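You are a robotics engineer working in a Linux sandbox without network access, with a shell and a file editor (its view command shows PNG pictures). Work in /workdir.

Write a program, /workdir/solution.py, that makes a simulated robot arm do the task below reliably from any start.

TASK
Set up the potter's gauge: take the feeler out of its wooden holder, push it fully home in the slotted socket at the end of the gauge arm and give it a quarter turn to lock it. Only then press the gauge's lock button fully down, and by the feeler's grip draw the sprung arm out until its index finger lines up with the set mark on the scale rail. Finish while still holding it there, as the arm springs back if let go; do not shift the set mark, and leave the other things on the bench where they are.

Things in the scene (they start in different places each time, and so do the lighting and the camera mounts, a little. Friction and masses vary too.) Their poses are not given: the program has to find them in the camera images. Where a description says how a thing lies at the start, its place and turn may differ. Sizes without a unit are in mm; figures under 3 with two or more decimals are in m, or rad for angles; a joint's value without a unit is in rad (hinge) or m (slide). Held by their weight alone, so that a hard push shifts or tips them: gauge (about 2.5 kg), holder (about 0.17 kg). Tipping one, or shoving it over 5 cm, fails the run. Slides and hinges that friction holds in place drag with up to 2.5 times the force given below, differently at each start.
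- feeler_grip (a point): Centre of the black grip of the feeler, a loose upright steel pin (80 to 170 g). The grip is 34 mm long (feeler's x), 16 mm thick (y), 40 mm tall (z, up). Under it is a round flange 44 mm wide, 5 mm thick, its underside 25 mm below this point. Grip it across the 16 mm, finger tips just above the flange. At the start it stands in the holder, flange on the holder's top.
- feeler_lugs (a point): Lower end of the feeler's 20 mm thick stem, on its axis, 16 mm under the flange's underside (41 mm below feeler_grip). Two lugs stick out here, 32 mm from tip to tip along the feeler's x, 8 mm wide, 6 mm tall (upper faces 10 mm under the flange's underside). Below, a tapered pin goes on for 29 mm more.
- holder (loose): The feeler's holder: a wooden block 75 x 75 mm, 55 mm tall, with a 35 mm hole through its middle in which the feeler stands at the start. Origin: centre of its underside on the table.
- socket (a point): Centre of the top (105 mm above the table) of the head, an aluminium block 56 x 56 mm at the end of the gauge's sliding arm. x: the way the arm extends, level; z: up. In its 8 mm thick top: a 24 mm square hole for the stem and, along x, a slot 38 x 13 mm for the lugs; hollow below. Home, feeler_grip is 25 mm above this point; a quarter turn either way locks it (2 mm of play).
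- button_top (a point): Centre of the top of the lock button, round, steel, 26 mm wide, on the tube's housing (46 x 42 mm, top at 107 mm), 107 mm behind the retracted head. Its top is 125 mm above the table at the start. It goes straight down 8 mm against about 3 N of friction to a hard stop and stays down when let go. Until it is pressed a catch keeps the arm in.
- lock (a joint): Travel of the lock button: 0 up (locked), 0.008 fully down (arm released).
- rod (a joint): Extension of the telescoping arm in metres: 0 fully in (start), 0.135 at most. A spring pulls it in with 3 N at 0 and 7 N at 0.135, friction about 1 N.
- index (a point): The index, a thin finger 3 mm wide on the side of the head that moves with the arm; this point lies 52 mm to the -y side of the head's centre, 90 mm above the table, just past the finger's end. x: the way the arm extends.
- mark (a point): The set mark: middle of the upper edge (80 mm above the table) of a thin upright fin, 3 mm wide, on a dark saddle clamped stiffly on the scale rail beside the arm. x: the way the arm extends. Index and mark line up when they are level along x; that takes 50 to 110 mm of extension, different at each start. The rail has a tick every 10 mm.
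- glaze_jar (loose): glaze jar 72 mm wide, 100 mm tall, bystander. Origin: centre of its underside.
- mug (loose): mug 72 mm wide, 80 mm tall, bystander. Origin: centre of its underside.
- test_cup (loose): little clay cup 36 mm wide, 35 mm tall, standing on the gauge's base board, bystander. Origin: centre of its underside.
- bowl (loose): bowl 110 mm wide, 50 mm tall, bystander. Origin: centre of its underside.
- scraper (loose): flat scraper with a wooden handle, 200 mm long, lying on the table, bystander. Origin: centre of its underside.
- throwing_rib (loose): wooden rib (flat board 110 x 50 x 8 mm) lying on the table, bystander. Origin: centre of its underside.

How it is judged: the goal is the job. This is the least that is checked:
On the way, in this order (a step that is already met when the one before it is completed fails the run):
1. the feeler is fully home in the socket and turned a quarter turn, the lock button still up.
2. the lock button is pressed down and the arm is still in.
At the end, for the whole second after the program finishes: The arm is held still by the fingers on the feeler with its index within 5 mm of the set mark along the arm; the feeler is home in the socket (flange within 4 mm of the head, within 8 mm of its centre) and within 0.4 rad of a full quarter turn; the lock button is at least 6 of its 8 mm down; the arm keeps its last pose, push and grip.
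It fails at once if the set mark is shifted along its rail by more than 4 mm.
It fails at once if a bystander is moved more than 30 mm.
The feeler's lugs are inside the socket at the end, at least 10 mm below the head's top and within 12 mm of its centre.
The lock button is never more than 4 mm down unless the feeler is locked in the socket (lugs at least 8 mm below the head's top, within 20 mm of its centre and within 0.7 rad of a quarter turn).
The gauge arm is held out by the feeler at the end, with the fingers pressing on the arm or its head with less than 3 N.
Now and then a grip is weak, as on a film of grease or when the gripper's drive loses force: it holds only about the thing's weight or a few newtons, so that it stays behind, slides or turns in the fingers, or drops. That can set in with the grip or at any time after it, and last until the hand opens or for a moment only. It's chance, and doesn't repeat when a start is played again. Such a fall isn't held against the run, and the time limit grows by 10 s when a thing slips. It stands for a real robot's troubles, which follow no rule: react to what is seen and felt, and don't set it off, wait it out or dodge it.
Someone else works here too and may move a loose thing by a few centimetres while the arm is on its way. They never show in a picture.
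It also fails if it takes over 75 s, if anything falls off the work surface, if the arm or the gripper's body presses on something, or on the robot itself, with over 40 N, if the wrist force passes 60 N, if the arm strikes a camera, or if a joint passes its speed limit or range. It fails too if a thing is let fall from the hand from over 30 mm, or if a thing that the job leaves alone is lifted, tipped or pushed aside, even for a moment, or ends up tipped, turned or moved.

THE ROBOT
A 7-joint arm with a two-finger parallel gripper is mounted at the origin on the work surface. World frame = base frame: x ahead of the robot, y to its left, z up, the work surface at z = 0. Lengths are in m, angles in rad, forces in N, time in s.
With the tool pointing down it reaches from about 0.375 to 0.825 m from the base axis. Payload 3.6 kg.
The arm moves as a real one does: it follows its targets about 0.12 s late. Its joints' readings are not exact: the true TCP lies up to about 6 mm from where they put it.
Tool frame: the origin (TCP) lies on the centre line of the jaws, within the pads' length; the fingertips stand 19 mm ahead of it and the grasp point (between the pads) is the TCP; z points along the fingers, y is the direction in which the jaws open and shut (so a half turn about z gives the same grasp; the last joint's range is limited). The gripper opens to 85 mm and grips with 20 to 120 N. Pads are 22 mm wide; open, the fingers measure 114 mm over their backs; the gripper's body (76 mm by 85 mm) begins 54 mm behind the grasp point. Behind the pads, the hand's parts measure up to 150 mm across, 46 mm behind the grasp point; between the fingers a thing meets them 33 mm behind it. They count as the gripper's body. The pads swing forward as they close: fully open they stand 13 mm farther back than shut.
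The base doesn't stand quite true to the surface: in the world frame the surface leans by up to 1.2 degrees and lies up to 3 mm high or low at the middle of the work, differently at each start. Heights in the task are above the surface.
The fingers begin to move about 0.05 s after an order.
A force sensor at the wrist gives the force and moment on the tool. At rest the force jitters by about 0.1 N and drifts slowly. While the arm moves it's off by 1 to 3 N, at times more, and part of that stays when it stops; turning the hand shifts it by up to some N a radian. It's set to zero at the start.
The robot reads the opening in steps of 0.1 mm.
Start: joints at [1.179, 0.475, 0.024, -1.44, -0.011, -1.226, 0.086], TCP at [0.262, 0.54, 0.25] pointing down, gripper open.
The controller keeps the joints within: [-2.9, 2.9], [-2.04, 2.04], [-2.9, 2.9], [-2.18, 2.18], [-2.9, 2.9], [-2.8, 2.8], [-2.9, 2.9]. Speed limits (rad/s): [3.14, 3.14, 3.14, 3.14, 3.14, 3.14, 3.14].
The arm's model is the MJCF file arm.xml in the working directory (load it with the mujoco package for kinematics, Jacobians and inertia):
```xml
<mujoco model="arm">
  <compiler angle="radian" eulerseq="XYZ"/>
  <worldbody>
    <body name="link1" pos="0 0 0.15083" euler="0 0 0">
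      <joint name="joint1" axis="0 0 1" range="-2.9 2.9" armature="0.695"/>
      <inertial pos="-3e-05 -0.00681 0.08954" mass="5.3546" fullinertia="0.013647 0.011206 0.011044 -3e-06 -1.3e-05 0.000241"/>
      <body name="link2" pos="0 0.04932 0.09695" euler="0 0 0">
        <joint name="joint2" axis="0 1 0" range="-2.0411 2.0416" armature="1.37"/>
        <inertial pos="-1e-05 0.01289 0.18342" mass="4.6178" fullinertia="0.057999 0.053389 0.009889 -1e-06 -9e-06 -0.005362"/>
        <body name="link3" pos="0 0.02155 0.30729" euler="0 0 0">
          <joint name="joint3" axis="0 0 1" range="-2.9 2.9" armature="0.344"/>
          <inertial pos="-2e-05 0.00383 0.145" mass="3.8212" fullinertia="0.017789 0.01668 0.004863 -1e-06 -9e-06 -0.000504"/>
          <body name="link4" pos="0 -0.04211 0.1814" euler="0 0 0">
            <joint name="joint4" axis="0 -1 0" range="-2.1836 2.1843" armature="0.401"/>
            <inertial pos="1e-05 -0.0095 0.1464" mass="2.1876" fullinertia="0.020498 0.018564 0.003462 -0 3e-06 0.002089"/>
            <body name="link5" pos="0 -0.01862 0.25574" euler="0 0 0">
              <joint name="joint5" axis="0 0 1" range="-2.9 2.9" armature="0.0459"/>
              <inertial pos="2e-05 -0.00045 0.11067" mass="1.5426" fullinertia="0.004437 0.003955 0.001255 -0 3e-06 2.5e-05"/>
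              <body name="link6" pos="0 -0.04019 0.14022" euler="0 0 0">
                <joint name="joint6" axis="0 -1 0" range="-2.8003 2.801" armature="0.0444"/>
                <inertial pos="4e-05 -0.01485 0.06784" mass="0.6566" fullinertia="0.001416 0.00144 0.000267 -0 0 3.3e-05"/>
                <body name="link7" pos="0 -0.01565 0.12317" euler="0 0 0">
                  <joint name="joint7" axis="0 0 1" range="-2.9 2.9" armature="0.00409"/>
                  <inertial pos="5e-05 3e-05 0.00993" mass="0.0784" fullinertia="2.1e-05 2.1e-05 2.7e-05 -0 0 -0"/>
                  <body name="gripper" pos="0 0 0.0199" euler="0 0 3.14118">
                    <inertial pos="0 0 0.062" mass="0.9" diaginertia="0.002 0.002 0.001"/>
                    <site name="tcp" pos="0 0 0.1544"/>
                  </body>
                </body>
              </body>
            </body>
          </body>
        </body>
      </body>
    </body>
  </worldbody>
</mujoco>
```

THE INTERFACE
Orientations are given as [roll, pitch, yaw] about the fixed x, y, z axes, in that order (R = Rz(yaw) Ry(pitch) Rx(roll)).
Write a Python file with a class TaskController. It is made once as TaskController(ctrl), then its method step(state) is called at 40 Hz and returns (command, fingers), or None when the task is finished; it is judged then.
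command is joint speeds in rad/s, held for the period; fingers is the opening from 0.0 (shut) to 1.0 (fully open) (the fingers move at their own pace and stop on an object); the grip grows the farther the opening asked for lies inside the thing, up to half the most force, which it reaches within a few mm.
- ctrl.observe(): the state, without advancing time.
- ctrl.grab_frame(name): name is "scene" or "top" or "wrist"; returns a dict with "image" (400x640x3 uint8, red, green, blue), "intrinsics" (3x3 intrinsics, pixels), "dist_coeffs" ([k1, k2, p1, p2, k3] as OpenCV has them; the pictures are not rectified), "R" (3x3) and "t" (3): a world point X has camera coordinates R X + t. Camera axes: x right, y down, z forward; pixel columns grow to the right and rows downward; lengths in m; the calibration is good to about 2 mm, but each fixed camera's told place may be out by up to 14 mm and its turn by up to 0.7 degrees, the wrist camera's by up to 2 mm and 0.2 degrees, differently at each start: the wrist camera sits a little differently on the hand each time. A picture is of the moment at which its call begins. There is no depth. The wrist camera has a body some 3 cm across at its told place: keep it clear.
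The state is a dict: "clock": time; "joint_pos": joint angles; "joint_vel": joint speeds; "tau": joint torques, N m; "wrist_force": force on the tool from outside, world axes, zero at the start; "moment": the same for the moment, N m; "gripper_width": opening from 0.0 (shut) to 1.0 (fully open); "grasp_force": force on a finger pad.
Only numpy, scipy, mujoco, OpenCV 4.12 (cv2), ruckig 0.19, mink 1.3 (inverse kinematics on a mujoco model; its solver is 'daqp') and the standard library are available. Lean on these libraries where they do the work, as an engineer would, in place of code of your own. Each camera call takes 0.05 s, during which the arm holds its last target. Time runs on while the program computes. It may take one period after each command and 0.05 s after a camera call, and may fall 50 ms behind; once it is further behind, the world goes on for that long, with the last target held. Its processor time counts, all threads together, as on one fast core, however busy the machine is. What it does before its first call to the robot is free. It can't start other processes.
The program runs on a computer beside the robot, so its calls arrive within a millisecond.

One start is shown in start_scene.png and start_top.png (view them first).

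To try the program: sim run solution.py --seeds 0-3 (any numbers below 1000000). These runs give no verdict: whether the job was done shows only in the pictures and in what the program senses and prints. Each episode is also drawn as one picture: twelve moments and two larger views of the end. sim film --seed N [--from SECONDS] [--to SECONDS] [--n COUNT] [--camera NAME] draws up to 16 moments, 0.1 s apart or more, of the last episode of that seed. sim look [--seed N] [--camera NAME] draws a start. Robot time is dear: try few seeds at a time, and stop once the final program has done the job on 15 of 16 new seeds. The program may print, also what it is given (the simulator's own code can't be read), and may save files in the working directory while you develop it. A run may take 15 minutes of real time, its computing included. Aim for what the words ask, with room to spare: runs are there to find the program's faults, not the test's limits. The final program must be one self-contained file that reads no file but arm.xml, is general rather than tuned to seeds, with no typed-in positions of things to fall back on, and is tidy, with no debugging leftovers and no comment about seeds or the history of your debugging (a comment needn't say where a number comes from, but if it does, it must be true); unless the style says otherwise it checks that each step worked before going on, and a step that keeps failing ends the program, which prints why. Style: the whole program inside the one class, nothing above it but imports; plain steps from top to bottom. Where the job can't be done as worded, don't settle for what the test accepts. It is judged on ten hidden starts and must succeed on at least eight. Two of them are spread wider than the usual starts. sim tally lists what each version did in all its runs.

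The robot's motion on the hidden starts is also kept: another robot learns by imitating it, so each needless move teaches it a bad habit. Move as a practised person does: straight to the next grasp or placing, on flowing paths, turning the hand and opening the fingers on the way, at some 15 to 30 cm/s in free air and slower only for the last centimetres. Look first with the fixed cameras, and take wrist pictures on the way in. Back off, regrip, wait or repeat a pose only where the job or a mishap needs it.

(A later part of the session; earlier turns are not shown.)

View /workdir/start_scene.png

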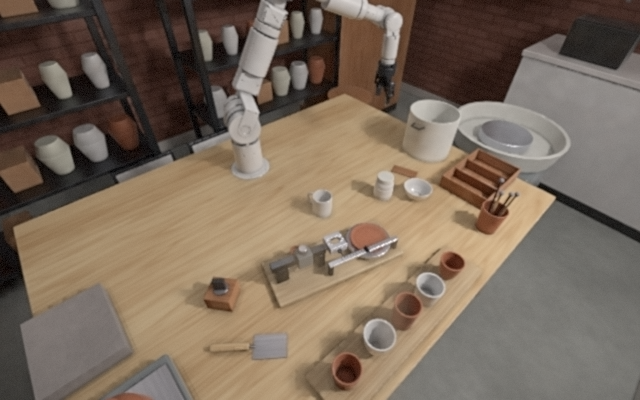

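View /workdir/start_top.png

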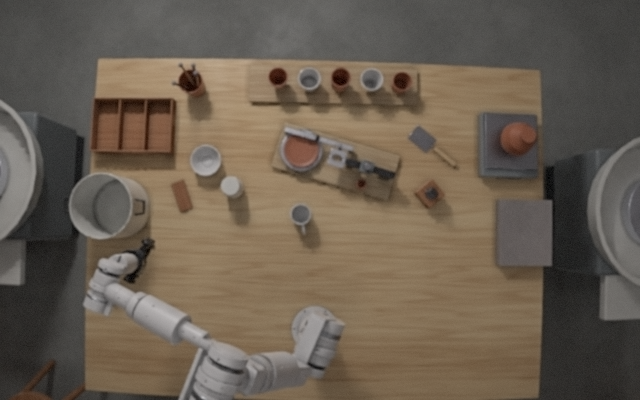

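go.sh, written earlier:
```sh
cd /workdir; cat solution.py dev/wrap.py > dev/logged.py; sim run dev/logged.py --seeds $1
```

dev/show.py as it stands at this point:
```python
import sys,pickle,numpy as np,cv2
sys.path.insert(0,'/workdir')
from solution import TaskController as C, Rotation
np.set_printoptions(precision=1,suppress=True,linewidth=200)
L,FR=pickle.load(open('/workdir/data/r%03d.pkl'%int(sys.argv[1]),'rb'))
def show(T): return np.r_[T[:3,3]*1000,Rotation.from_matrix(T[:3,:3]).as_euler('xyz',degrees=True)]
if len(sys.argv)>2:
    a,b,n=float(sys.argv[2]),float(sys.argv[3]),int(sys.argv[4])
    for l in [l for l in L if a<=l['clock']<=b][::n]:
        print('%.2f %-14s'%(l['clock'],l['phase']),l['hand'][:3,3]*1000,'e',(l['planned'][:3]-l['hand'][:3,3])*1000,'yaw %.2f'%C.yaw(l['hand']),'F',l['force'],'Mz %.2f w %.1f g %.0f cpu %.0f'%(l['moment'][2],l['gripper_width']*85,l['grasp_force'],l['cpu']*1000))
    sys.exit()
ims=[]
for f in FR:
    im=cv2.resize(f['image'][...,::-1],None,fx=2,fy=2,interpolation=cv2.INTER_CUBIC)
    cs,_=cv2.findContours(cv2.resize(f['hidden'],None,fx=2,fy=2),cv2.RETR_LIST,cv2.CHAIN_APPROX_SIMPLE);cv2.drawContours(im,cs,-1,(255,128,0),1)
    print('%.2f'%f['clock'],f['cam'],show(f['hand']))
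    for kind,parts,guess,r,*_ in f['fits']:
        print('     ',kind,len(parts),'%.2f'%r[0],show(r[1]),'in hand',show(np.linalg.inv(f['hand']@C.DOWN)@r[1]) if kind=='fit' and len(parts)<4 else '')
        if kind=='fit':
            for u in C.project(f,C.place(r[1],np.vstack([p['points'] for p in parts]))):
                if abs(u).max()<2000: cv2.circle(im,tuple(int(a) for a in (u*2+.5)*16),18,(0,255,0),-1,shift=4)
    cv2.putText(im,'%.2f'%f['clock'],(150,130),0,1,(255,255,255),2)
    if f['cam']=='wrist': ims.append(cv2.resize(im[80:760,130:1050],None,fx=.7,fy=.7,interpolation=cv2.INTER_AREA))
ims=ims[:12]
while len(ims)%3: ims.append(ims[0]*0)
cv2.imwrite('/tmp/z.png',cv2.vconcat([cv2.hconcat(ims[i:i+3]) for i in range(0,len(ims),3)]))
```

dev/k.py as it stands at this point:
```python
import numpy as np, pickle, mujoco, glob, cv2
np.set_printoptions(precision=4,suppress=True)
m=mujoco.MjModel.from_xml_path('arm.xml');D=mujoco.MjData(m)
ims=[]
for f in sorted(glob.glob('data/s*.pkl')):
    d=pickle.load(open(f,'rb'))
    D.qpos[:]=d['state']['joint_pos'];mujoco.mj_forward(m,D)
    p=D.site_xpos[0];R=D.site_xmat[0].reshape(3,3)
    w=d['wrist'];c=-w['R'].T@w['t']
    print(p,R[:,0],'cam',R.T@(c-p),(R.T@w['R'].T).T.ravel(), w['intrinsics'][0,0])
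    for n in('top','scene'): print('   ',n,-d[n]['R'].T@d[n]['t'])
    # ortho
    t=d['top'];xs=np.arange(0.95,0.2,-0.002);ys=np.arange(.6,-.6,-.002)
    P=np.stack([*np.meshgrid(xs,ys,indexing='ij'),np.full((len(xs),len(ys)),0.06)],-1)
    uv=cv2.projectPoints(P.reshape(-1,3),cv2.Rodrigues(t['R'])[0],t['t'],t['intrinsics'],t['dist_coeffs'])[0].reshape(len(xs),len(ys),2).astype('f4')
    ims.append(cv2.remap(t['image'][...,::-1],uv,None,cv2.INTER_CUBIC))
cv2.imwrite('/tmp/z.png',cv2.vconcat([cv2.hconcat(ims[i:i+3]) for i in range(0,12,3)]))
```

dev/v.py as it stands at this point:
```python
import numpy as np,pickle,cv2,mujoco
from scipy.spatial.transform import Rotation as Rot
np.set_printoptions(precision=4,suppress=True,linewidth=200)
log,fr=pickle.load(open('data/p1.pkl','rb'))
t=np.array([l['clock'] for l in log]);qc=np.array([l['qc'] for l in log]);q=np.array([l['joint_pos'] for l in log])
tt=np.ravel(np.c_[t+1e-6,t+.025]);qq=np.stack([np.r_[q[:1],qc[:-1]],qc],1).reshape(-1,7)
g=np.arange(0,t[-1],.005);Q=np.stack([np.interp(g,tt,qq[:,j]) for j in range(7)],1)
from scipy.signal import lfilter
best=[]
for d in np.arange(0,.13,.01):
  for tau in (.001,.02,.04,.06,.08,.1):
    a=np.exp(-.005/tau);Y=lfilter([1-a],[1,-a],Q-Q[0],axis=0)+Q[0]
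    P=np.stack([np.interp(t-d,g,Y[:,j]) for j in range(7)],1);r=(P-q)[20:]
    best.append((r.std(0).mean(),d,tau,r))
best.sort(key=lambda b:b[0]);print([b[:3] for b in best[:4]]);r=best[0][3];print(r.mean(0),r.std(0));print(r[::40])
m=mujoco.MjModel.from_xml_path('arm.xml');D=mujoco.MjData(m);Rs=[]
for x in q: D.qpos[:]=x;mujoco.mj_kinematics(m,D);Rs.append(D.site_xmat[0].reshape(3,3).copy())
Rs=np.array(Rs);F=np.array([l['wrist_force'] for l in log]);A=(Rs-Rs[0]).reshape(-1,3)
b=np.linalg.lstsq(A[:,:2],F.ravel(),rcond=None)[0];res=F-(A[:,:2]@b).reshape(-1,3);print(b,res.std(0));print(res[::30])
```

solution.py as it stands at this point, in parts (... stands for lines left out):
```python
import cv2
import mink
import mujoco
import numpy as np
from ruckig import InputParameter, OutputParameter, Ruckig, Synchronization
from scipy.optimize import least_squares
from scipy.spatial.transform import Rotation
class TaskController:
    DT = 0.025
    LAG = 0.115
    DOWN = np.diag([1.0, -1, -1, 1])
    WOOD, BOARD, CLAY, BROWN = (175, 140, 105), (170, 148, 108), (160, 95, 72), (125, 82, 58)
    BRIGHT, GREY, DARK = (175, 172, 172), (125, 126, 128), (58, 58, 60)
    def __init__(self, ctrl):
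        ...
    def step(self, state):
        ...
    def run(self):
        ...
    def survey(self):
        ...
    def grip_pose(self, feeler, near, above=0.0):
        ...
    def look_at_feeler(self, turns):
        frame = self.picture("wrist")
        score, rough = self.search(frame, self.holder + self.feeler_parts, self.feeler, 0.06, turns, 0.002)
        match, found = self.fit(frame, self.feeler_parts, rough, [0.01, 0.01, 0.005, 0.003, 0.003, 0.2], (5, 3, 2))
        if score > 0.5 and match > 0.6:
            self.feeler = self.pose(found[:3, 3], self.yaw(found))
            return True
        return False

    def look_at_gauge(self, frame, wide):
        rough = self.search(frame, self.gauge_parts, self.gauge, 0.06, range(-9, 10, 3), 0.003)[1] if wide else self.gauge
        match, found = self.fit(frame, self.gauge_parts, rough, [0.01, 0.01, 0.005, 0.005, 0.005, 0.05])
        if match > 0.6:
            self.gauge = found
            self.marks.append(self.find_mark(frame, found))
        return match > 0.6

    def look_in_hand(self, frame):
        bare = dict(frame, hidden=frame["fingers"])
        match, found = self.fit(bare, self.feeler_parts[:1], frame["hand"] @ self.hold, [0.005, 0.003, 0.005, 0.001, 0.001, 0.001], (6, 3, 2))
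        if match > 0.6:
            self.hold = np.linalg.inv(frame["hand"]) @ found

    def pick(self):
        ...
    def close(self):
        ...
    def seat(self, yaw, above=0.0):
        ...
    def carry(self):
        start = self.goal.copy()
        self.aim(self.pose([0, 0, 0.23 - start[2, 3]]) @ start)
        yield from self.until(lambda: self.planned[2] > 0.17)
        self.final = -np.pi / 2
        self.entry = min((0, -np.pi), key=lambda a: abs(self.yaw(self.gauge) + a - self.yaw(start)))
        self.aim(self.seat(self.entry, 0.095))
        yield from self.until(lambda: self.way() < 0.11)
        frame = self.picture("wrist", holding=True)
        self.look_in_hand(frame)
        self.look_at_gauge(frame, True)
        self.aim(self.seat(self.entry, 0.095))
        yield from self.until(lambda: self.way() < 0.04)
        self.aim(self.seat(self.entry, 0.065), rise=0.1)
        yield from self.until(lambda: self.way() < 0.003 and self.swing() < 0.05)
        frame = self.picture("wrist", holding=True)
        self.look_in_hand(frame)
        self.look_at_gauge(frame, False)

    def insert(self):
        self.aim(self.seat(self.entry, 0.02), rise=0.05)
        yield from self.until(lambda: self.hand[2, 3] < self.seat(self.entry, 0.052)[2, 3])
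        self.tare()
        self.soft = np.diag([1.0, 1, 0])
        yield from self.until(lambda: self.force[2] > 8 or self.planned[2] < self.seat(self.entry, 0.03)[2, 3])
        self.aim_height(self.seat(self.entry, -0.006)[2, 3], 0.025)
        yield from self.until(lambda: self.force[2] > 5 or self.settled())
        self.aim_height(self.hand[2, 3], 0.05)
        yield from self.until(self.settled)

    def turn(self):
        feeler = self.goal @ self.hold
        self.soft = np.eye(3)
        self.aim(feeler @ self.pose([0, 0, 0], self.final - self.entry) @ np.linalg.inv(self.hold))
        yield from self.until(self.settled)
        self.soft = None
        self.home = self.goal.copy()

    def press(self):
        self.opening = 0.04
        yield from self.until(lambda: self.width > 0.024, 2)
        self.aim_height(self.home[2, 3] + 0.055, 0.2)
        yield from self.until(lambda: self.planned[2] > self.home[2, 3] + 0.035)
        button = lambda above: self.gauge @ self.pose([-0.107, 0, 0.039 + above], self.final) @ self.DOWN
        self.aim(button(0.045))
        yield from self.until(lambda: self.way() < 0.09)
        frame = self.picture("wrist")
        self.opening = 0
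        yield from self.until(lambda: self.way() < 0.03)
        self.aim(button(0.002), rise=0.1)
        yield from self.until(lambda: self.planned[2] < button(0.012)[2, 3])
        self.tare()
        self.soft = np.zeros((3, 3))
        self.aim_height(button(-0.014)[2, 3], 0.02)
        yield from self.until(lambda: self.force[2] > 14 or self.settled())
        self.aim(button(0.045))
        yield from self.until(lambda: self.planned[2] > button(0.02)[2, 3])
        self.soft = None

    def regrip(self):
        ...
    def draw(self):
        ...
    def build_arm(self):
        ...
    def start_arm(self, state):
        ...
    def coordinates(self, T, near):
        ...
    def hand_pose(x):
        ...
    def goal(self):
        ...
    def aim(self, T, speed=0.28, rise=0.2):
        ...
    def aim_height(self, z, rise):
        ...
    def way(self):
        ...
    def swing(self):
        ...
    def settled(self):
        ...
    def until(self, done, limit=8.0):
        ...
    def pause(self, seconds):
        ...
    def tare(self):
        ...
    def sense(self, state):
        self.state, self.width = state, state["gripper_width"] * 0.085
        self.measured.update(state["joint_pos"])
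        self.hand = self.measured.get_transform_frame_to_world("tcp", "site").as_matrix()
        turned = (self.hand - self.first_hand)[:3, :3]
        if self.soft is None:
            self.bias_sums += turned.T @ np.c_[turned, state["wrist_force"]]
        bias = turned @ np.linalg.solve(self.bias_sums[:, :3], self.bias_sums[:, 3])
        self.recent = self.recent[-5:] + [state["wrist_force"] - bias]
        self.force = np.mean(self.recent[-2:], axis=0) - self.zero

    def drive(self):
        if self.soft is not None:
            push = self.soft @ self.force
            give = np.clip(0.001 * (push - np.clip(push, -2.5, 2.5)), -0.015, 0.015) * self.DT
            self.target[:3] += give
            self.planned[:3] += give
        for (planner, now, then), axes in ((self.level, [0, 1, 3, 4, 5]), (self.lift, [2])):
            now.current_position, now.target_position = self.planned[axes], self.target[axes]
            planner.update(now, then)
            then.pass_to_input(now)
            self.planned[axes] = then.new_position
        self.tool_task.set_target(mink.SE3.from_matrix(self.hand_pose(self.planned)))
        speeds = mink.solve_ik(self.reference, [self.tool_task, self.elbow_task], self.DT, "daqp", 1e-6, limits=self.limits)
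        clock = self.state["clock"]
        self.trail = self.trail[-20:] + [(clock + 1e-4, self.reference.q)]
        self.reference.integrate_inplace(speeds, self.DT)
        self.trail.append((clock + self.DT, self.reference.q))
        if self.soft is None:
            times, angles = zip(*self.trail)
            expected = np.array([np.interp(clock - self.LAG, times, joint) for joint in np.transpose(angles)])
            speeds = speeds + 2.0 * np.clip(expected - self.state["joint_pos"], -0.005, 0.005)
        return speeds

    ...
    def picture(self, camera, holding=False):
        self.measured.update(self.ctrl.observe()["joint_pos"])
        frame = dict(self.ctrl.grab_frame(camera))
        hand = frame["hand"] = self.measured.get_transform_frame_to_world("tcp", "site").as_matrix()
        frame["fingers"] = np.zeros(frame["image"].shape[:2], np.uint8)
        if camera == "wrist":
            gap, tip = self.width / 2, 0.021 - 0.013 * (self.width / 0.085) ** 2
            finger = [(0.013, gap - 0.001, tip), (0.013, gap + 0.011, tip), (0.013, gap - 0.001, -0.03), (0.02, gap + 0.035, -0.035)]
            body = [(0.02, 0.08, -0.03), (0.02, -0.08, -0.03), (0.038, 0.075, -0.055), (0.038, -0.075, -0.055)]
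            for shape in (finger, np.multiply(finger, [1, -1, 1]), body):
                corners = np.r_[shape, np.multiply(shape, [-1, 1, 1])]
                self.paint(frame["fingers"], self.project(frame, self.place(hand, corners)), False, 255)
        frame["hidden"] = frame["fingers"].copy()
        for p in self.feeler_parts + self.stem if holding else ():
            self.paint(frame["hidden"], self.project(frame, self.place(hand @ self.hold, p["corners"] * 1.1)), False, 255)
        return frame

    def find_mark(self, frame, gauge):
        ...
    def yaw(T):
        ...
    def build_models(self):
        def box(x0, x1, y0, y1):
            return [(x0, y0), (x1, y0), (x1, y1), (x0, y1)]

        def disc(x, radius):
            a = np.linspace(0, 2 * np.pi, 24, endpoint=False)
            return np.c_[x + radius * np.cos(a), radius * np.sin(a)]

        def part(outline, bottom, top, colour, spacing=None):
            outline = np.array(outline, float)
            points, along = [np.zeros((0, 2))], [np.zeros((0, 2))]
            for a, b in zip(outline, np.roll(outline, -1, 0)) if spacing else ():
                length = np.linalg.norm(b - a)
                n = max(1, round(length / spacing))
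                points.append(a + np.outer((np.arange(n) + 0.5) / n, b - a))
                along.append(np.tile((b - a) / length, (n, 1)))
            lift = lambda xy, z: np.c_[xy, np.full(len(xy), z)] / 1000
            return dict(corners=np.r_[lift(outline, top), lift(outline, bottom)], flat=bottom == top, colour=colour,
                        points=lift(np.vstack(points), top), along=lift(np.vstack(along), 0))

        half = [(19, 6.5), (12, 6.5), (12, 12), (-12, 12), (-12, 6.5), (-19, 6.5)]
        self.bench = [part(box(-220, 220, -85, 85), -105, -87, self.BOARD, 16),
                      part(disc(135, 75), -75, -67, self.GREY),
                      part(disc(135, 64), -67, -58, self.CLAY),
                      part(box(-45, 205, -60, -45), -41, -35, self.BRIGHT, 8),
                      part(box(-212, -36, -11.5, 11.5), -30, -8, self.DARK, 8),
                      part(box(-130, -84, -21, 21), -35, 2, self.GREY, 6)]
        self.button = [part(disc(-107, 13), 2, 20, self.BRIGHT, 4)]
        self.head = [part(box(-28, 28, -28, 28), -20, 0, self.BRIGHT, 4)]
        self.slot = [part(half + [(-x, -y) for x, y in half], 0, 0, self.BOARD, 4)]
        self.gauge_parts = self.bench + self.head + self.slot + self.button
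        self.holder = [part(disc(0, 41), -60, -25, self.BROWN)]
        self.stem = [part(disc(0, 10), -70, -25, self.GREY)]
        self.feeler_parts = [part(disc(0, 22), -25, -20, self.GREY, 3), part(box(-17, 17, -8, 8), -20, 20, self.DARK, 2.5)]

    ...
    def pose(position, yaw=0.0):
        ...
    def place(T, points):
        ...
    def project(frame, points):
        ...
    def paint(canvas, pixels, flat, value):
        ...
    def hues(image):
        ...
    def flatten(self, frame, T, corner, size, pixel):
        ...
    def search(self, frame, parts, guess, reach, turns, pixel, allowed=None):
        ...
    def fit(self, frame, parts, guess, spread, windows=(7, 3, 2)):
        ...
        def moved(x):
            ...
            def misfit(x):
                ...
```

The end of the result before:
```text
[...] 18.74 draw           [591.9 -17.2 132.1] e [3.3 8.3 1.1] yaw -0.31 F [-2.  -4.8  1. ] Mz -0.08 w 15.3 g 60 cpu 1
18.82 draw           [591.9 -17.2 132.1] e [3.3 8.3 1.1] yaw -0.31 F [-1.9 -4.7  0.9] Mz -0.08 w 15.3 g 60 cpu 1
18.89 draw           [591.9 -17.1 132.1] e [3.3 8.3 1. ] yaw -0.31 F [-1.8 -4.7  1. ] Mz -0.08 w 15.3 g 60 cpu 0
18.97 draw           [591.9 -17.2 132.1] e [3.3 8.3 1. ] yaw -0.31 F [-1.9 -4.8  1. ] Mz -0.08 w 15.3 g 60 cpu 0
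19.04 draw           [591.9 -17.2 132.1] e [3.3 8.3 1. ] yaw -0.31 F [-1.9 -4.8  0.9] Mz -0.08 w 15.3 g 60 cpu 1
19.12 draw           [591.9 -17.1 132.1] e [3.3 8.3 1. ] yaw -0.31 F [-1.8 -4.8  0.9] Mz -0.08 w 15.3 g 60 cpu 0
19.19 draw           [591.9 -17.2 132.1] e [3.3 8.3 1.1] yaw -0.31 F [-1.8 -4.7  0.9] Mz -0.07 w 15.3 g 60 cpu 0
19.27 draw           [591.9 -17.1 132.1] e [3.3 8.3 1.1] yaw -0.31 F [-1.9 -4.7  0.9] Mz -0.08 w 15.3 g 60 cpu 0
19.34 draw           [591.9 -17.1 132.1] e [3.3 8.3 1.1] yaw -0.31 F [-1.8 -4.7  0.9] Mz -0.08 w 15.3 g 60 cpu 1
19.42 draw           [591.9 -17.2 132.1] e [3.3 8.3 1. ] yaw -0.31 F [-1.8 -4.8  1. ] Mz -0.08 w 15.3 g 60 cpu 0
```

```bash
cd /workdir; python -c "import matplotlib; print(matplotlib.__version__)"; cat > dev/j.py <<'E'
import sys,pickle,numpy as np,cv2
L,FR=pickle.load(open('/workdir/data/r%03d.pkl'%int(sys.argv[1]),'rb'));L=L[:-1]
t=np.array([l['clock'] for l in L]);q=np.array([l['joint_pos'] for l in L]);v=np.array([l['cmd'] for l in L]);tau=np.array([l['tau'] for l in L])
c=q[0]+np.cumsum(v,0)*.025
lag=np.stack([np.interp(t-.115,t+.025,c[:,j]) for j in range(7)],1)
im=np.full((1500,1900,3),255,'u1')
for r,j in enumerate((0,1,3,5,6)):
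    y0=150+300*r;cv2.line(im,(0,y0),(1900,y0),(200,200,200));cv2.putText(im,'j%d err(.01=75px) red, cmd vel blue, vel green'%(j+1),(5,y0-130),0,.5,(0,0,0))
    for s,col in (((lag-q)[:,j]*7500,(0,0,255)),(v[:,j]*250,(255,0,0)),(np.array([l['joint_vel'][j] for l in L])*250,(0,160,0))):
        cv2.polylines(im,[np.c_[t*95,y0-np.clip(s,-150,150)].astype('i4')],False,col,1,cv2.LINE_AA)
for s in range(20): cv2.line(im,(s*95,0),(s*95,1500),(230,230,230));cv2.putText(im,str(s),(s*95,1490),0,.5,(0,0,0))
cv2.imwrite('/tmp/z.png',im)
np.set_printoptions(precision=4,suppress=True,linewidth=200)
for i in np.where((t>17.4)&(t<18.7))[0]: print('%.3f'%t[i],v[i,0].round(3),c[i,0].round(4),q[i,0].round(4),L[i]['joint_vel'][0].round(3),tau[i,0].round(2))
E
python dev/j.py 0
```

View /tmp/z.png

```text
17.417 0.0 -0.03 -0.0335 -0.002 -3.21
17.442 0.0 -0.03 -0.0335 -0.001 -3.14
17.467 0.0 -0.03 -0.0335 0.0 -3.23
17.492 0.0 -0.03 -0.0335 0.0 -3.28
17.517 0.001 -0.03 -0.0335 -0.002 -3.25
17.542 0.006 -0.0298 -0.0335 0.001 -3.3
17.567 0.017 -0.0294 -0.0336 -0.0 -3.29
17.592 0.033 -0.0285 -0.0335 0.001 -3.1
17.617 0.055 -0.0271 -0.0336 0.0 -2.45
17.642 0.082 -0.0251 -0.0336 -0.002 -1.1
17.667 0.109 -0.0224 -0.0336 0.001 1.29
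17.692 0.131 -0.0191 -0.0335 0.005 2.83
17.717 0.147 -0.0154 -0.0334 0.003 2.95
17.742 0.158 -0.0115 -0.0333 0.004 2.97
17.767 0.163 -0.0074 -0.0333 0.0 2.98
17.792 0.164 -0.0033 -0.0332 0.001 2.91
17.817 0.163 0.0008 -0.0329 0.061 7.24
17.842 0.163 0.0049 -0.0299 0.145 5.09
17.867 0.163 0.0089 -0.0268 0.114 6.43
17.892 0.162 0.013 -0.0234 0.151 6.27
17.917 0.162 0.017 -0.0194 0.156 4.09
17.942 0.162 0.0211 -0.0154 0.177 3.82
17.967 0.161 0.0251 -0.0114 0.149 5.27
17.992 0.161 0.0291 -0.0077 0.159 8.54
18.017 0.16 0.0332 -0.0034 0.179 6.79
18.042 0.16 0.0372 0.0011 0.18 4.88
18.067 0.16 0.0411 0.0055 0.171 4.76
18.092 0.156 0.0451 0.0097 0.165 5.42
18.117 0.148 0.0488 0.0138 0.164 5.74
18.142 0.135 0.0521 0.0179 0.164 5.64
18.167 0.116 0.055 0.022 0.162 5.45
18.192 0.093 0.0574 0.026 0.158 5.26
18.217 0.066 0.059 0.0299 0.15 5.0
18.242 0.043 0.0601 0.0335 0.14 4.64
18.267 0.024 0.0607 0.0369 0.126 4.2
18.292 0.011 0.061 0.0398 0.109 3.82
18.317 0.003 0.061 0.0423 0.089 3.6
18.342 0.0 0.061 0.0443 0.07 3.58
18.367 0.0 0.061 0.0458 0.053 4.2
18.392 0.0 0.061 0.047 0.043 4.36
18.417 0.0 0.061 0.0479 0.031 4.33
18.442 0.0 0.061 0.0486 0.024 4.66
18.517 0.0 0.061 0.0498 0.01 4.85
18.542 0.0 0.061 0.0501 0.008 5.3
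18.567 0.0 0.061 0.0503 0.008 5.09
18.592 0.0 0.061 0.0504 0.006 4.95
18.617 0.0 0.061 0.0506 0.004 5.03
18.642 0.0 0.061 0.0506 0.002 5.14
18.667 0.0 0.061 0.0507 0.002 5.19
18.692 0.0 0.061 0.0508 0.002 5.18
Traceback (most recent call last):
  File "<string>", line 1, in <module>
    import matplotlib; print(matplotlib.__version__)
    ^^^^^^^^^^^^^^^^^
ModuleNotFoundError: No module named 'matplotlib'
```

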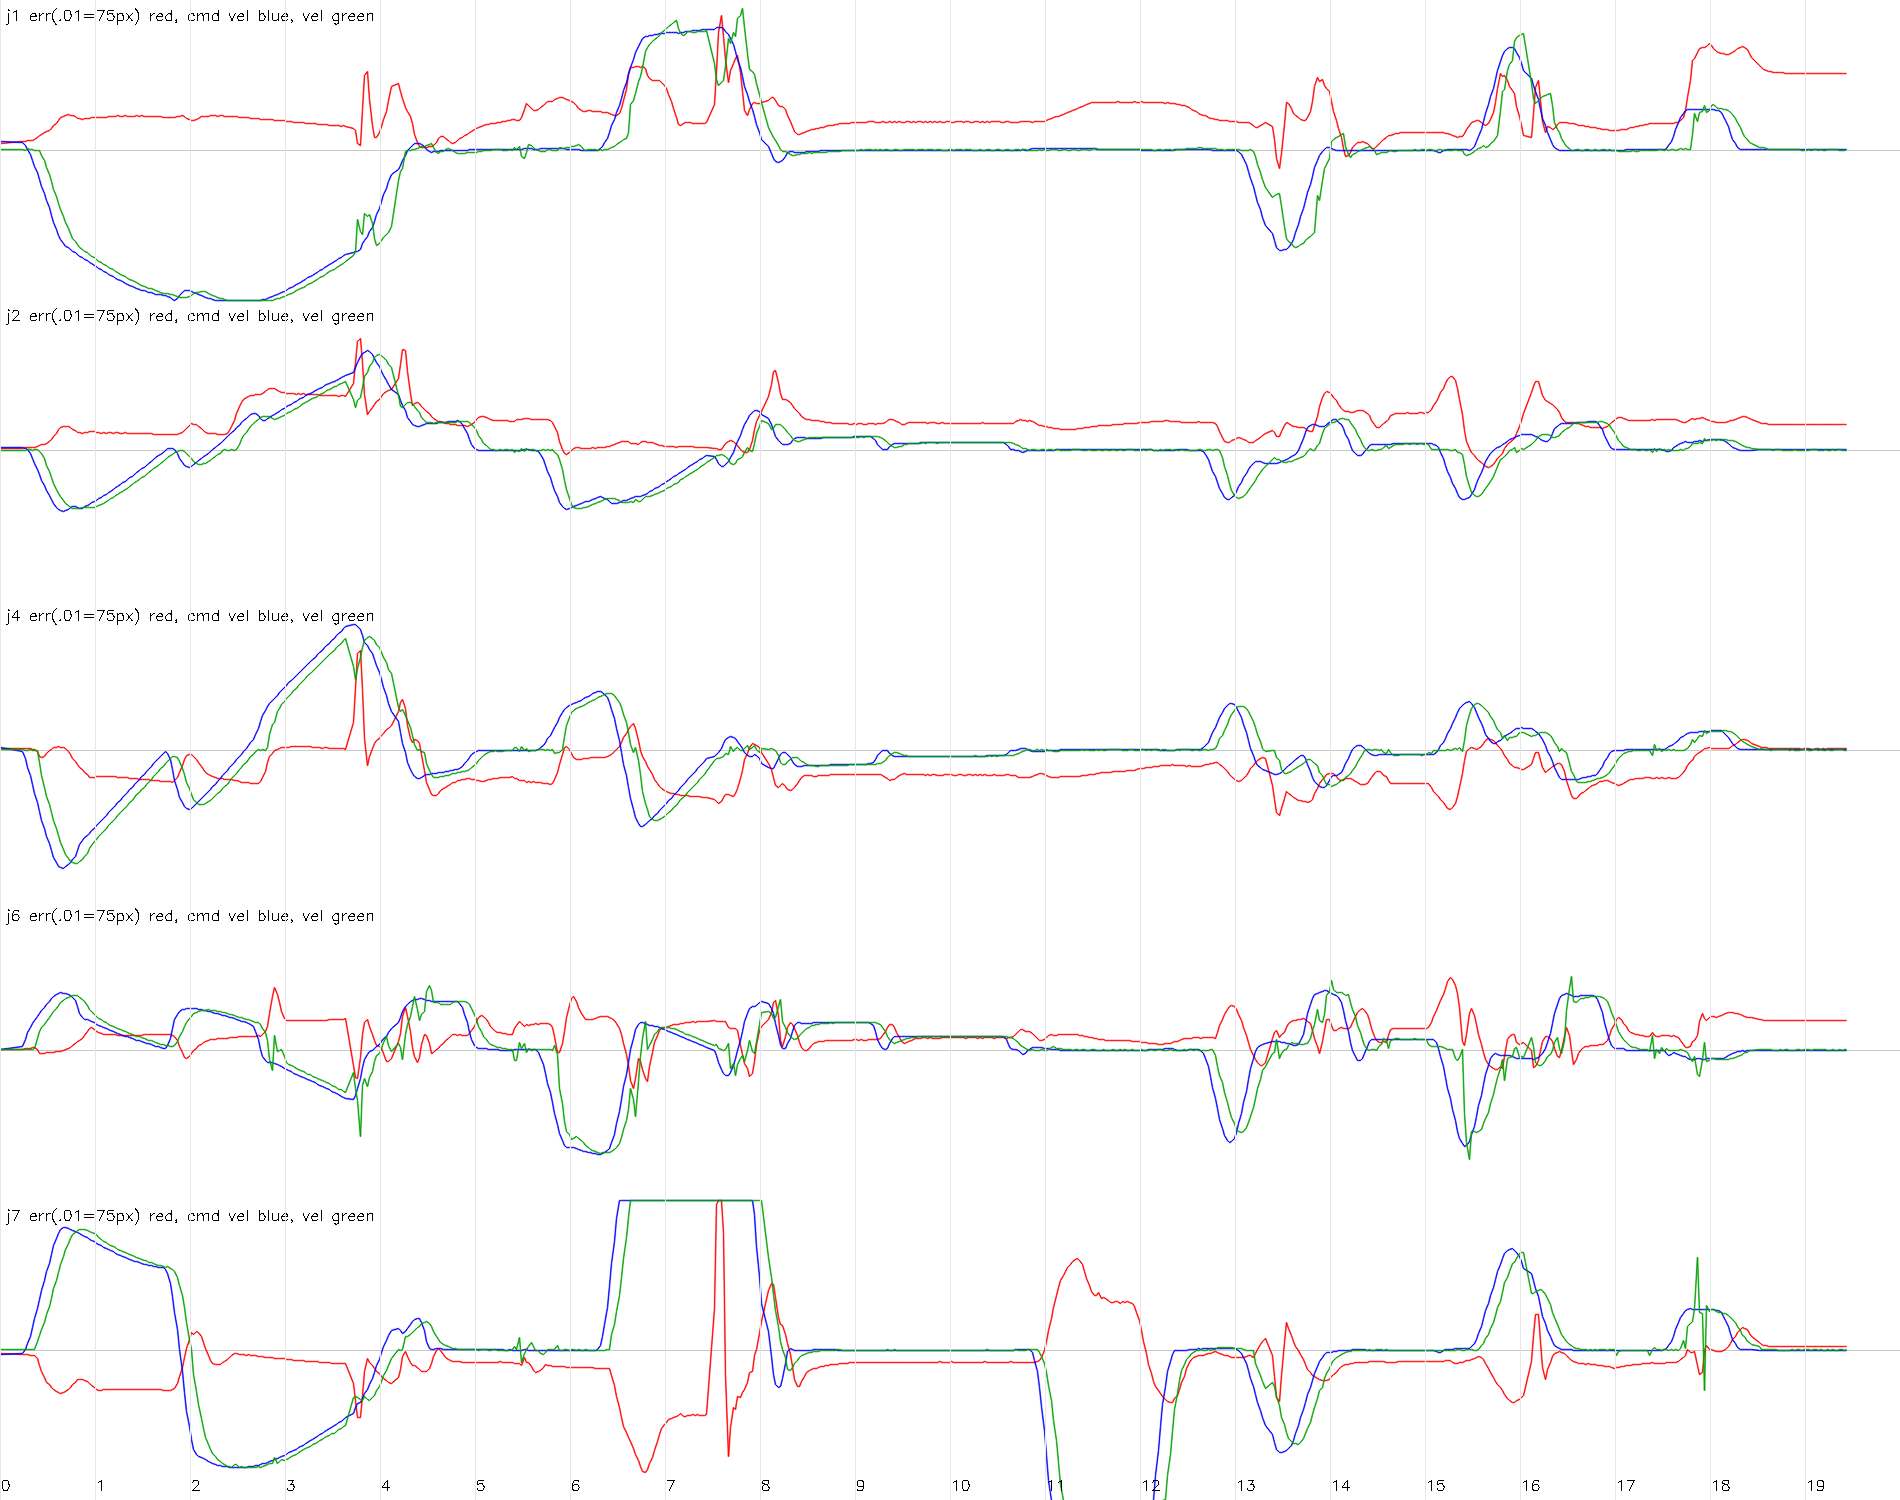

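```bash
cd /workdir; cat > dev/t2.py <<'E'
import sys,pickle,numpy as np,cv2
sys.path.insert(0,'/workdir')
src=open('solution.py').read()
np.set_printoptions(precision=1,suppress=True,linewidth=200)
L,FR=pickle.load(open('data/r000.pkl','rb'));_,P=pickle.load(open('data/p1.pkl','rb'))
for f in P: f['hidden']=np.zeros((400,640),'u1')
for r,a,b in((22,17,8),(21.6,17,8),(21.6,16.6,7.6),(21.4,16.5,7.5)):
    g={};exec(src.replace('disc(0, 22)','disc(0, %f)'%r).replace('box(-17, 17, -8, 8)','box(%f,%f,%f,%f)'%(-a,a,-b,b)),g);C=g['TaskController'];v=C.__new__(C);v.build_models();R=g['Rotation']
    show=lambda T:np.r_[T[:3,3]*1000,R.from_matrix(T[:3,:3]).as_euler('xyz',degrees=True)]
    print(r,a,b)
    for f in FR[1:3]+P[3:6]:
        m,T=v.fit(f,v.feeler_parts,v.pose([.490,-.404,.076],-.56),[.01,.01,.01,.003,.003,.2],(5,3,2));print('  ',round(m,2),show(T))
    for f in FR[3:5]+FR[7:]:
        f=dict(f,hidden=f['hidden']*0);f['hidden'][300:]=255;h=f['hand']@v.DOWN
        m,T=v.fit(f,v.feeler_parts,h,[.005,.003,.01,.003,.02,.01],(5,3,2));print('  hand',round(m,2),show(np.linalg.inv(h)@T))
c=lambda f:cv2.resize(np.uint8(255*(f['image'][205:335,220:340,::-1]/255)**.7),None,fx=5,fy=5,interpolation=cv2.INTER_CUBIC)
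cv2.imwrite('/tmp/z.png',cv2.hconcat([c(FR[i]) for i in (3,4,7)]))
E
python dev/t2.py
```

View /tmp/z.png

```text
22 17 8
   0.88 [ 490.2 -408.8   69.8    1.5    0.2  -31.7]
   0.99 [ 490.6 -405.8   71.8    0.6    0.9  -32. ]
   1.0 [ 490.5 -405.7   70.7    0.5    0.7  -31.5]
   0.97 [ 490.5 -405.8   72.1    0.5    0.7  -32.2]
   0.87 [ 490.7 -407.6   71.4    0.2    0.8  -32.3]
  hand 0.55 [ 0.3 -0.5 -1.6 -0.2  0.9  1.2]
  hand 0.54 [ 2.1 -1.1  2.5  0.4  1.4 -0.5]
  hand 0.63 [-1.9  0.5 -6.2 -1.1 -0.7  0.5]
21.6 17 8
   0.87 [ 490.5 -408.3   70.7    2.1    0.1  -31.7]
   0.99 [ 491.1 -406.3   74.1    0.6    0.9  -32. ]
   0.99 [ 491.1 -406.1   73.1    0.7    0.5  -31.8]
   1.0 [ 491.3 -406.4   75.4    0.5    0.6  -32.1]
   0.87 [ 491.3 -407.    72.4    0.8    0.4  -32.1]
  hand 0.53 [ 0.7 -0.8 -0.9 -0.5  0.9  2.3]
  hand 0.56 [ 2.4 -1.2  1.8  0.1  0.2 -0.3]
  hand 0.72 [-0.8  0.2 -4.5 -1.1 -0.9  0.6]
21.6 16.6 7.6
   0.89 [ 491.3 -406.8   76.     0.2    0.2  -32. ]
   0.99 [ 491.8 -406.7   76.6    0.6    1.2  -32.2]
   0.99 [ 491.7 -406.6   76.5    0.6    1.   -31.7]
   0.98 [ 491.9 -406.8   77.5    0.6    1.1  -32. ]
   0.86 [ 492.4 -405.9   75.1   -0.     0.7  -31.9]
  hand 0.6 [ 2.  -0.8  1.2 -0.1  1.5  0.8]
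  hand 0.52 [ 3.9 -1.2  4.9  0.2  1.7  0.1]
  hand 0.72 [-0.9 -0.1 -3.6 -0.7 -2.5 -0.2]
21.4 16.5 7.5
   0.89 [ 491.7 -406.2   77.8    0.2    0.1  -31.9]
   0.99 [ 492.2 -407.1   78.7    0.6    1.3  -32. ]
   0.99 [ 492.2 -406.8   78.5    0.6    1.   -31.8]
   1.0 [ 492.4 -407.1   79.2    0.6    1.1  -32. ]
   0.88 [ 492.9 -405.3   76.3   -0.1    0.9  -31.9]
  hand 0.61 [ 3.2 -1.2  3.5 -0.   1.9  0.5]
  hand 0.52 [ 4.5 -1.4  5.6  0.2  1.7  0.2]
  hand 0.71 [-0.3 -0.3 -2.8 -0.6 -2.4 -0.1]
```

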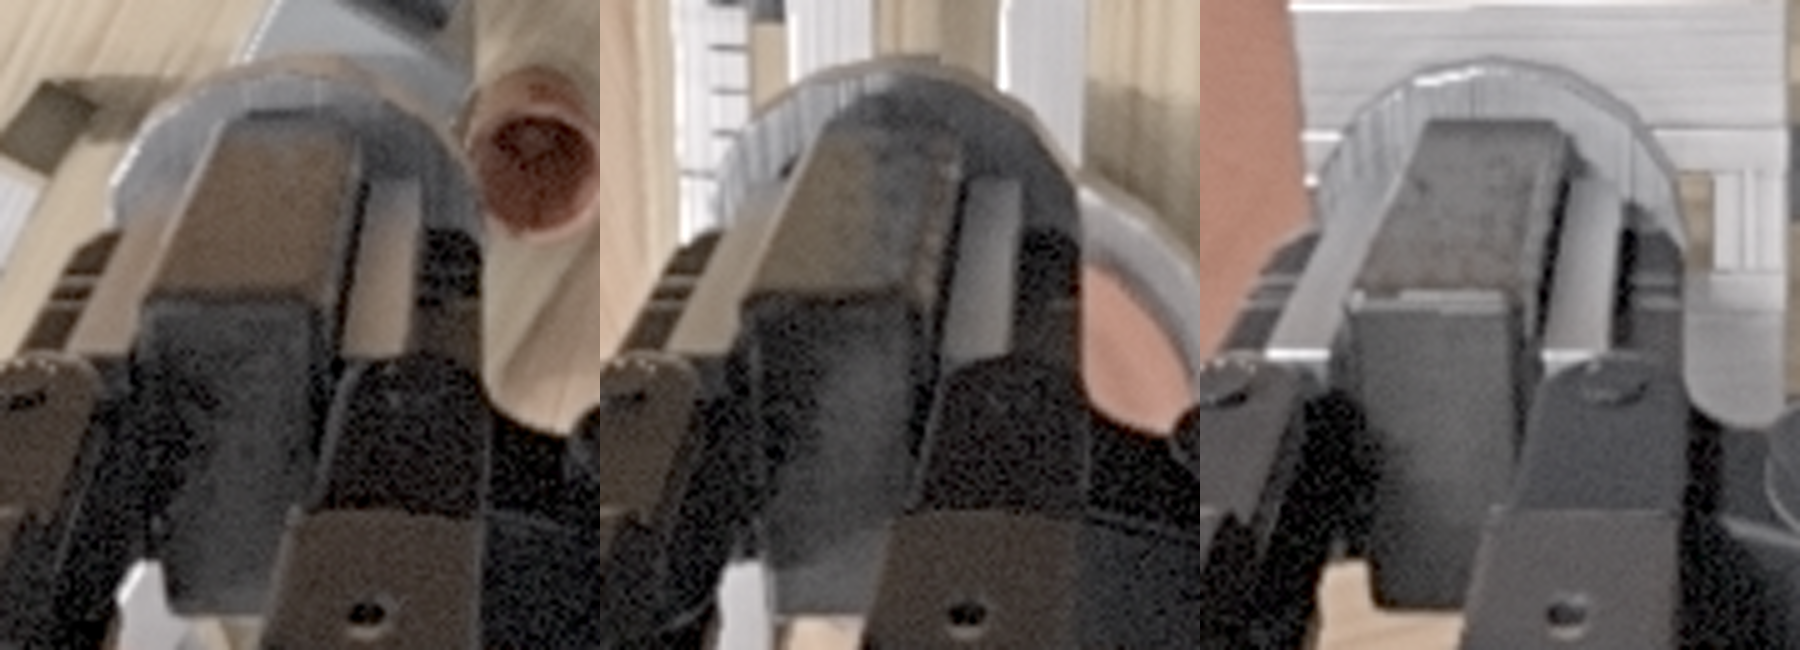

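```bash
cd /workdir; python - <<'E'
s=open('solution.py').read()
def rep(a,b):
    global s
    assert s.count(a)==1,(a,s.count(a)); s=s.replace(a,b)
rep('disc(0, 22)','disc(0, 21.6)');rep('box(-17, 17, -8, 8)','box(-16.6, 16.6, -7.6, 7.6)')
rep('''            body = [(0.02, 0.08, -0.03), (0.02, -0.08, -0.03), (0.038, 0.075, -0.055), (0.038, -0.075, -0.055)]
''','''            body = [(0.012, 0.15, -0.03), (0.012, -0.15, -0.03), (0.012, 0.15, -0.075), (0.012, -0.15, -0.075)]
''')
rep('''        if self.soft is None:
            times, angles = zip(*self.trail)
            expected = np.array([np.interp(clock - self.LAG, times, joint) for joint in np.transpose(angles)])
            speeds = speeds + 2.0 * np.clip(expected - self.state["joint_pos"], -0.005, 0.005)
        return speeds''','''        times, angles = zip(*self.trail)
        expected = np.array([np.interp(clock - self.LAG, times, joint) for joint in np.transpose(angles)])
        return speeds + 2.5 * np.clip(expected - self.state["joint_pos"], -0.006, 0.006)''')
rep('0.001 * (push','0.0006 * (push')
rep('''            self.marks.append(self.find_mark(frame, found))
''','')
rep('''        match, found = self.fit(bare, self.feeler_parts[:1], frame["hand"] @ self.hold, [0.005, 0.003, 0.005, 0.001, 0.001, 0.001], (6, 3, 2))
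        if match > 0.6:
            self.hold = np.linalg.inv(frame["hand"]) @ found
''','''        bare["hidden"] = np.zeros_like(frame["hidden"])
        bare["hidden"][300:] = 255
        match, found = self.fit(bare, self.feeler_parts, frame["hand"] @ self.hold, [0.001, 0.002, 0.01, 0.001, 0.03, 0.001], (6, 3, 2))
''')
rep('''        yield from self.until(lambda: self.way() < 0.11)
        frame = self.picture("wrist", holding=True)
        self.look_in_hand(frame)
        self.look_at_gauge(frame, True)
        self.aim(self.seat(self.entry, 0.095))
        yield from self.until(lambda: self.way() < 0.04)
        self.aim(self.seat(self.entry, 0.065), rise=0.1)
        yield from self.until(lambda: self.way() < 0.003 and self.swing() < 0.05)
''','''        yield from self.until(lambda: self.way() < 0.02)
        frame = self.picture("wrist", holding=True)
        self.look_in_hand(frame)
        self.look_at_gauge(frame, True)
        self.aim(self.seat(self.entry, 0.06), rise=0.07)
        yield from self.until(lambda: self.way() < 0.001 and self.swing() < 0.02 and self.planned[2] < self.target[2] + 0.012)
''')
a=s.index('    def insert(self)');b=s.index('    def turn(self)')
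s=s[:a]+'''    def insert(self):
        self.tare()
        self.aim(self.seat(self.entry, 0.0), rise=0.05)
        self.soft = np.diag([1.0, 1, 0])
        home = self.target[2]
        yield from self.touch(home + 0.005, home - 0.008, 5)
        self.aim_height(self.hand[2, 3], 0.05)

    def touch(self, slow, lowest, force, fast=0.05):
        end = self.state["clock"] + 6
        while self.force[2] < force:
            if self.hand[2, 3] < lowest + 0.001 or self.state["clock"] > end:
                return False
            speed = np.clip(0.016 + 4 * (self.planned[2] - slow), 0.016, fast)
            self.aim_height(lowest, speed * min(1, 1.2 - self.force[2] / force))
            yield
        return True

'''+s[b:]
rep('''        feeler = self.goal @ self.hold
''','''        yield
        feeler = self.goal @ self.hold
''')
rep('''        self.aim(button(0.002), rise=0.1)
        yield from self.until(lambda: self.planned[2] < button(0.012)[2, 3])
        self.tare()
        self.soft = np.zeros((3, 3))
        self.aim_height(button(-0.014)[2, 3], 0.02)
        yield from self.until(lambda: self.force[2] > 14 or self.settled())
''','''        self.aim(button(0.002), rise=0.1)
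        yield from self.until(lambda: self.planned[2] < button(0.025)[2, 3])
        self.tare()
        self.soft = np.zeros((3, 3))
        yield from self.touch(button(0.002)[2, 3], button(-0.016)[2, 3], 13, 0.1)
''')
rep('''        frame = self.picture("wrist")
        self.opening = 0
''','''        frame = self.picture("wrist")
        self.look_at_gauge(frame, False)
        self.marks.append(self.find_mark(frame, self.gauge))
        self.fit(frame, self.feeler_parts, self.gauge @ self.pose([0, 0, 0.025], self.final), [0.003, 0.003, 0.003, 0.003, 0.003, 0.2])
        self.opening = 0
''')
rep('''        frame = self.picture("wrist")
        yield from self.until(lambda: self.way() < 0.008)
''','''        frame = self.picture("wrist")
        self.look_at_gauge(frame, False)
        self.marks.append(self.find_mark(frame, self.gauge))
        yield from self.until(lambda: self.way() < 0.008)
''')
rep('''        frame = self.picture("wrist", holding=True)
        yield from self.pause(1)''','''        frame = self.picture("wrist", holding=True)
        _, gauge = self.fit(frame, self.bench, self.gauge, [0.003, 0.003, 0.003, 0.003, 0.003, 0.02])
        mark = self.find_mark(frame, gauge)
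        _, head = self.fit(frame, self.head + self.index, gauge @ self.pose([mark, 0, 0]), [0.01, 0.0005, 0.0005, 0, 0, 0], (9, 3, 2))
        self.marks += [mark, (np.linalg.inv(gauge) @ head)[0, 3]]
        yield from self.pause(1)''')
rep('''        self.slot = [''','''        self.index = [part(box(-6, 6, -40, -28), -18, -11, self.DARK, 2)]
        self.slot = [''')
rep("self.head + self.index","self.index + self.head")
open('solution.py','w').write(s)
E
cat > dev/summ.py <<'E'
import sys,pickle,numpy as np
np.set_printoptions(precision=1,suppress=True,linewidth=220)
from scipy.spatial.transform import Rotation
show=lambda T:np.r_[T[:3,3]*1000,Rotation.from_matrix(T[:3,:3]).as_euler('xyz',degrees=True)]
for k in range(int(sys.argv[1]),int(sys.argv[2])+1):
    L,FR=pickle.load(open('/workdir/data/r%03d.pkl'%k,'rb'));print('== r',k)
    seg=[]
    for l in L:
        p=l['phase']
        if not seg or seg[-1][0]!=p: seg.append((p,[]))
        seg[-1][1].append(l)
    for p,ls in seg:
        w=np.array([l['gripper_width']*85 for l in ls]);g=np.array([l['grasp_force'] for l in ls]);F=np.array([l['force'] for l in ls])
        print('  %5.1f %-16s z %.1f w %.1f-%.1f g %.0f-%.0f Fxy %.1f Fz %.1f..%.1f'%(ls[0]['clock'],p,ls[-1]['hand'][2,3]*1000,w.min(),w.max(),g.min(),g.max(),np.linalg.norm(F[:,:2],axis=1).max(),F[:,2].min(),F[:,2].max()))
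E
sh dev/go.sh 0-7 | grep -v -e printed -e drawn
```

```text
seed 0: ran (20.73 s, 0.18 s of it while the program computed)
  peaks (forces smoothed over 0.04 s; joint_speed as a share of its limit): {'wrist_N': 22.31, 'joint_speed': 0.57}
    r002 pick@0.0 carry@5.7 insert@8.4 turn@10.2 press@11.9 regrip@15.0 draw@17.0 marks [98.8 98.8 98.8 93.5]
seed 1: ran (19.89 s, 0.19 s of it while the program computed)
  peaks (forces smoothed over 0.04 s; joint_speed as a share of its limit): {'wrist_N': 25.49, 'joint_speed': 0.55}
    r001 pick@0.0 carry@5.3 insert@8.0 turn@9.6 press@11.4 regrip@14.4 draw@16.5 marks [70.2 70.2 72.3 76.9]
seed 2: ran (18.41 s, 0.18 s of it while the program computed)
  peaks (forces smoothed over 0.04 s; joint_speed as a share of its limit): {'wrist_N': 20.41, 'joint_speed': 0.51}
    r003 pick@0.0 carry@3.4 insert@6.0 turn@8.0 press@9.8 regrip@12.8 draw@14.9 marks [86.2 86.2 86.8 82.7]
seed 3: ran (20.63 s, 0.18 s of it while the program computed)
  peaks (forces smoothed over 0.04 s; joint_speed as a share of its limit): {'wrist_N': 18.62, 'joint_speed': 0.64}
    r004 pick@0.0 carry@5.5 insert@7.9 turn@10.4 press@12.1 regrip@15.3 draw@17.4 marks [55.2 55.2 55.8 56.4]
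seed 4: ran (18.52 s, 0.17 s of it while the program computed)
  peaks (forces smoothed over 0.04 s; joint_speed as a share of its limit): {'wrist_N': 23.69, 'joint_speed': 0.56}
    r005 pick@0.0 carry@3.3 insert@6.3 turn@8.2 press@10.1 regrip@12.9 draw@14.9 marks [86.2 86.8 86.2 87.8]
seed 5: ran (18.0 s, 0.17 s of it while the program computed)
  peaks (forces smoothed over 0.04 s; joint_speed as a share of its limit): {'wrist_N': 19.87, 'joint_speed': 0.53}
    r006 pick@0.0 carry@3.2 insert@6.0 turn@7.9 press@9.8 regrip@12.7 draw@14.8 marks [53.8 53.2 55.2 49.8]
seed 6: ran (19.65 s, 0.17 s of it while the program computed)
  peaks (forces smoothed over 0.04 s; joint_speed as a share of its limit): {'wrist_N': 22.68, 'joint_speed': 0.53}
    r007 pick@0.0 carry@4.9 insert@7.2 turn@8.9 press@10.7 regrip@13.8 draw@15.9 marks [108.2 108.8 108.2 105.1]
seed 7: ran (17.51 s, 0.18 s of it while the program computed)
  peaks (forces smoothed over 0.04 s; joint_speed as a share of its limit): {'wrist_N': 21.8, 'joint_speed': 0.56}
    r008 pick@0.0 carry@3.1 insert@5.6 turn@7.4 press@9.1 regrip@12.0 draw@14.1 marks [68.2 67.8 68.2 64.9]
8 run
```

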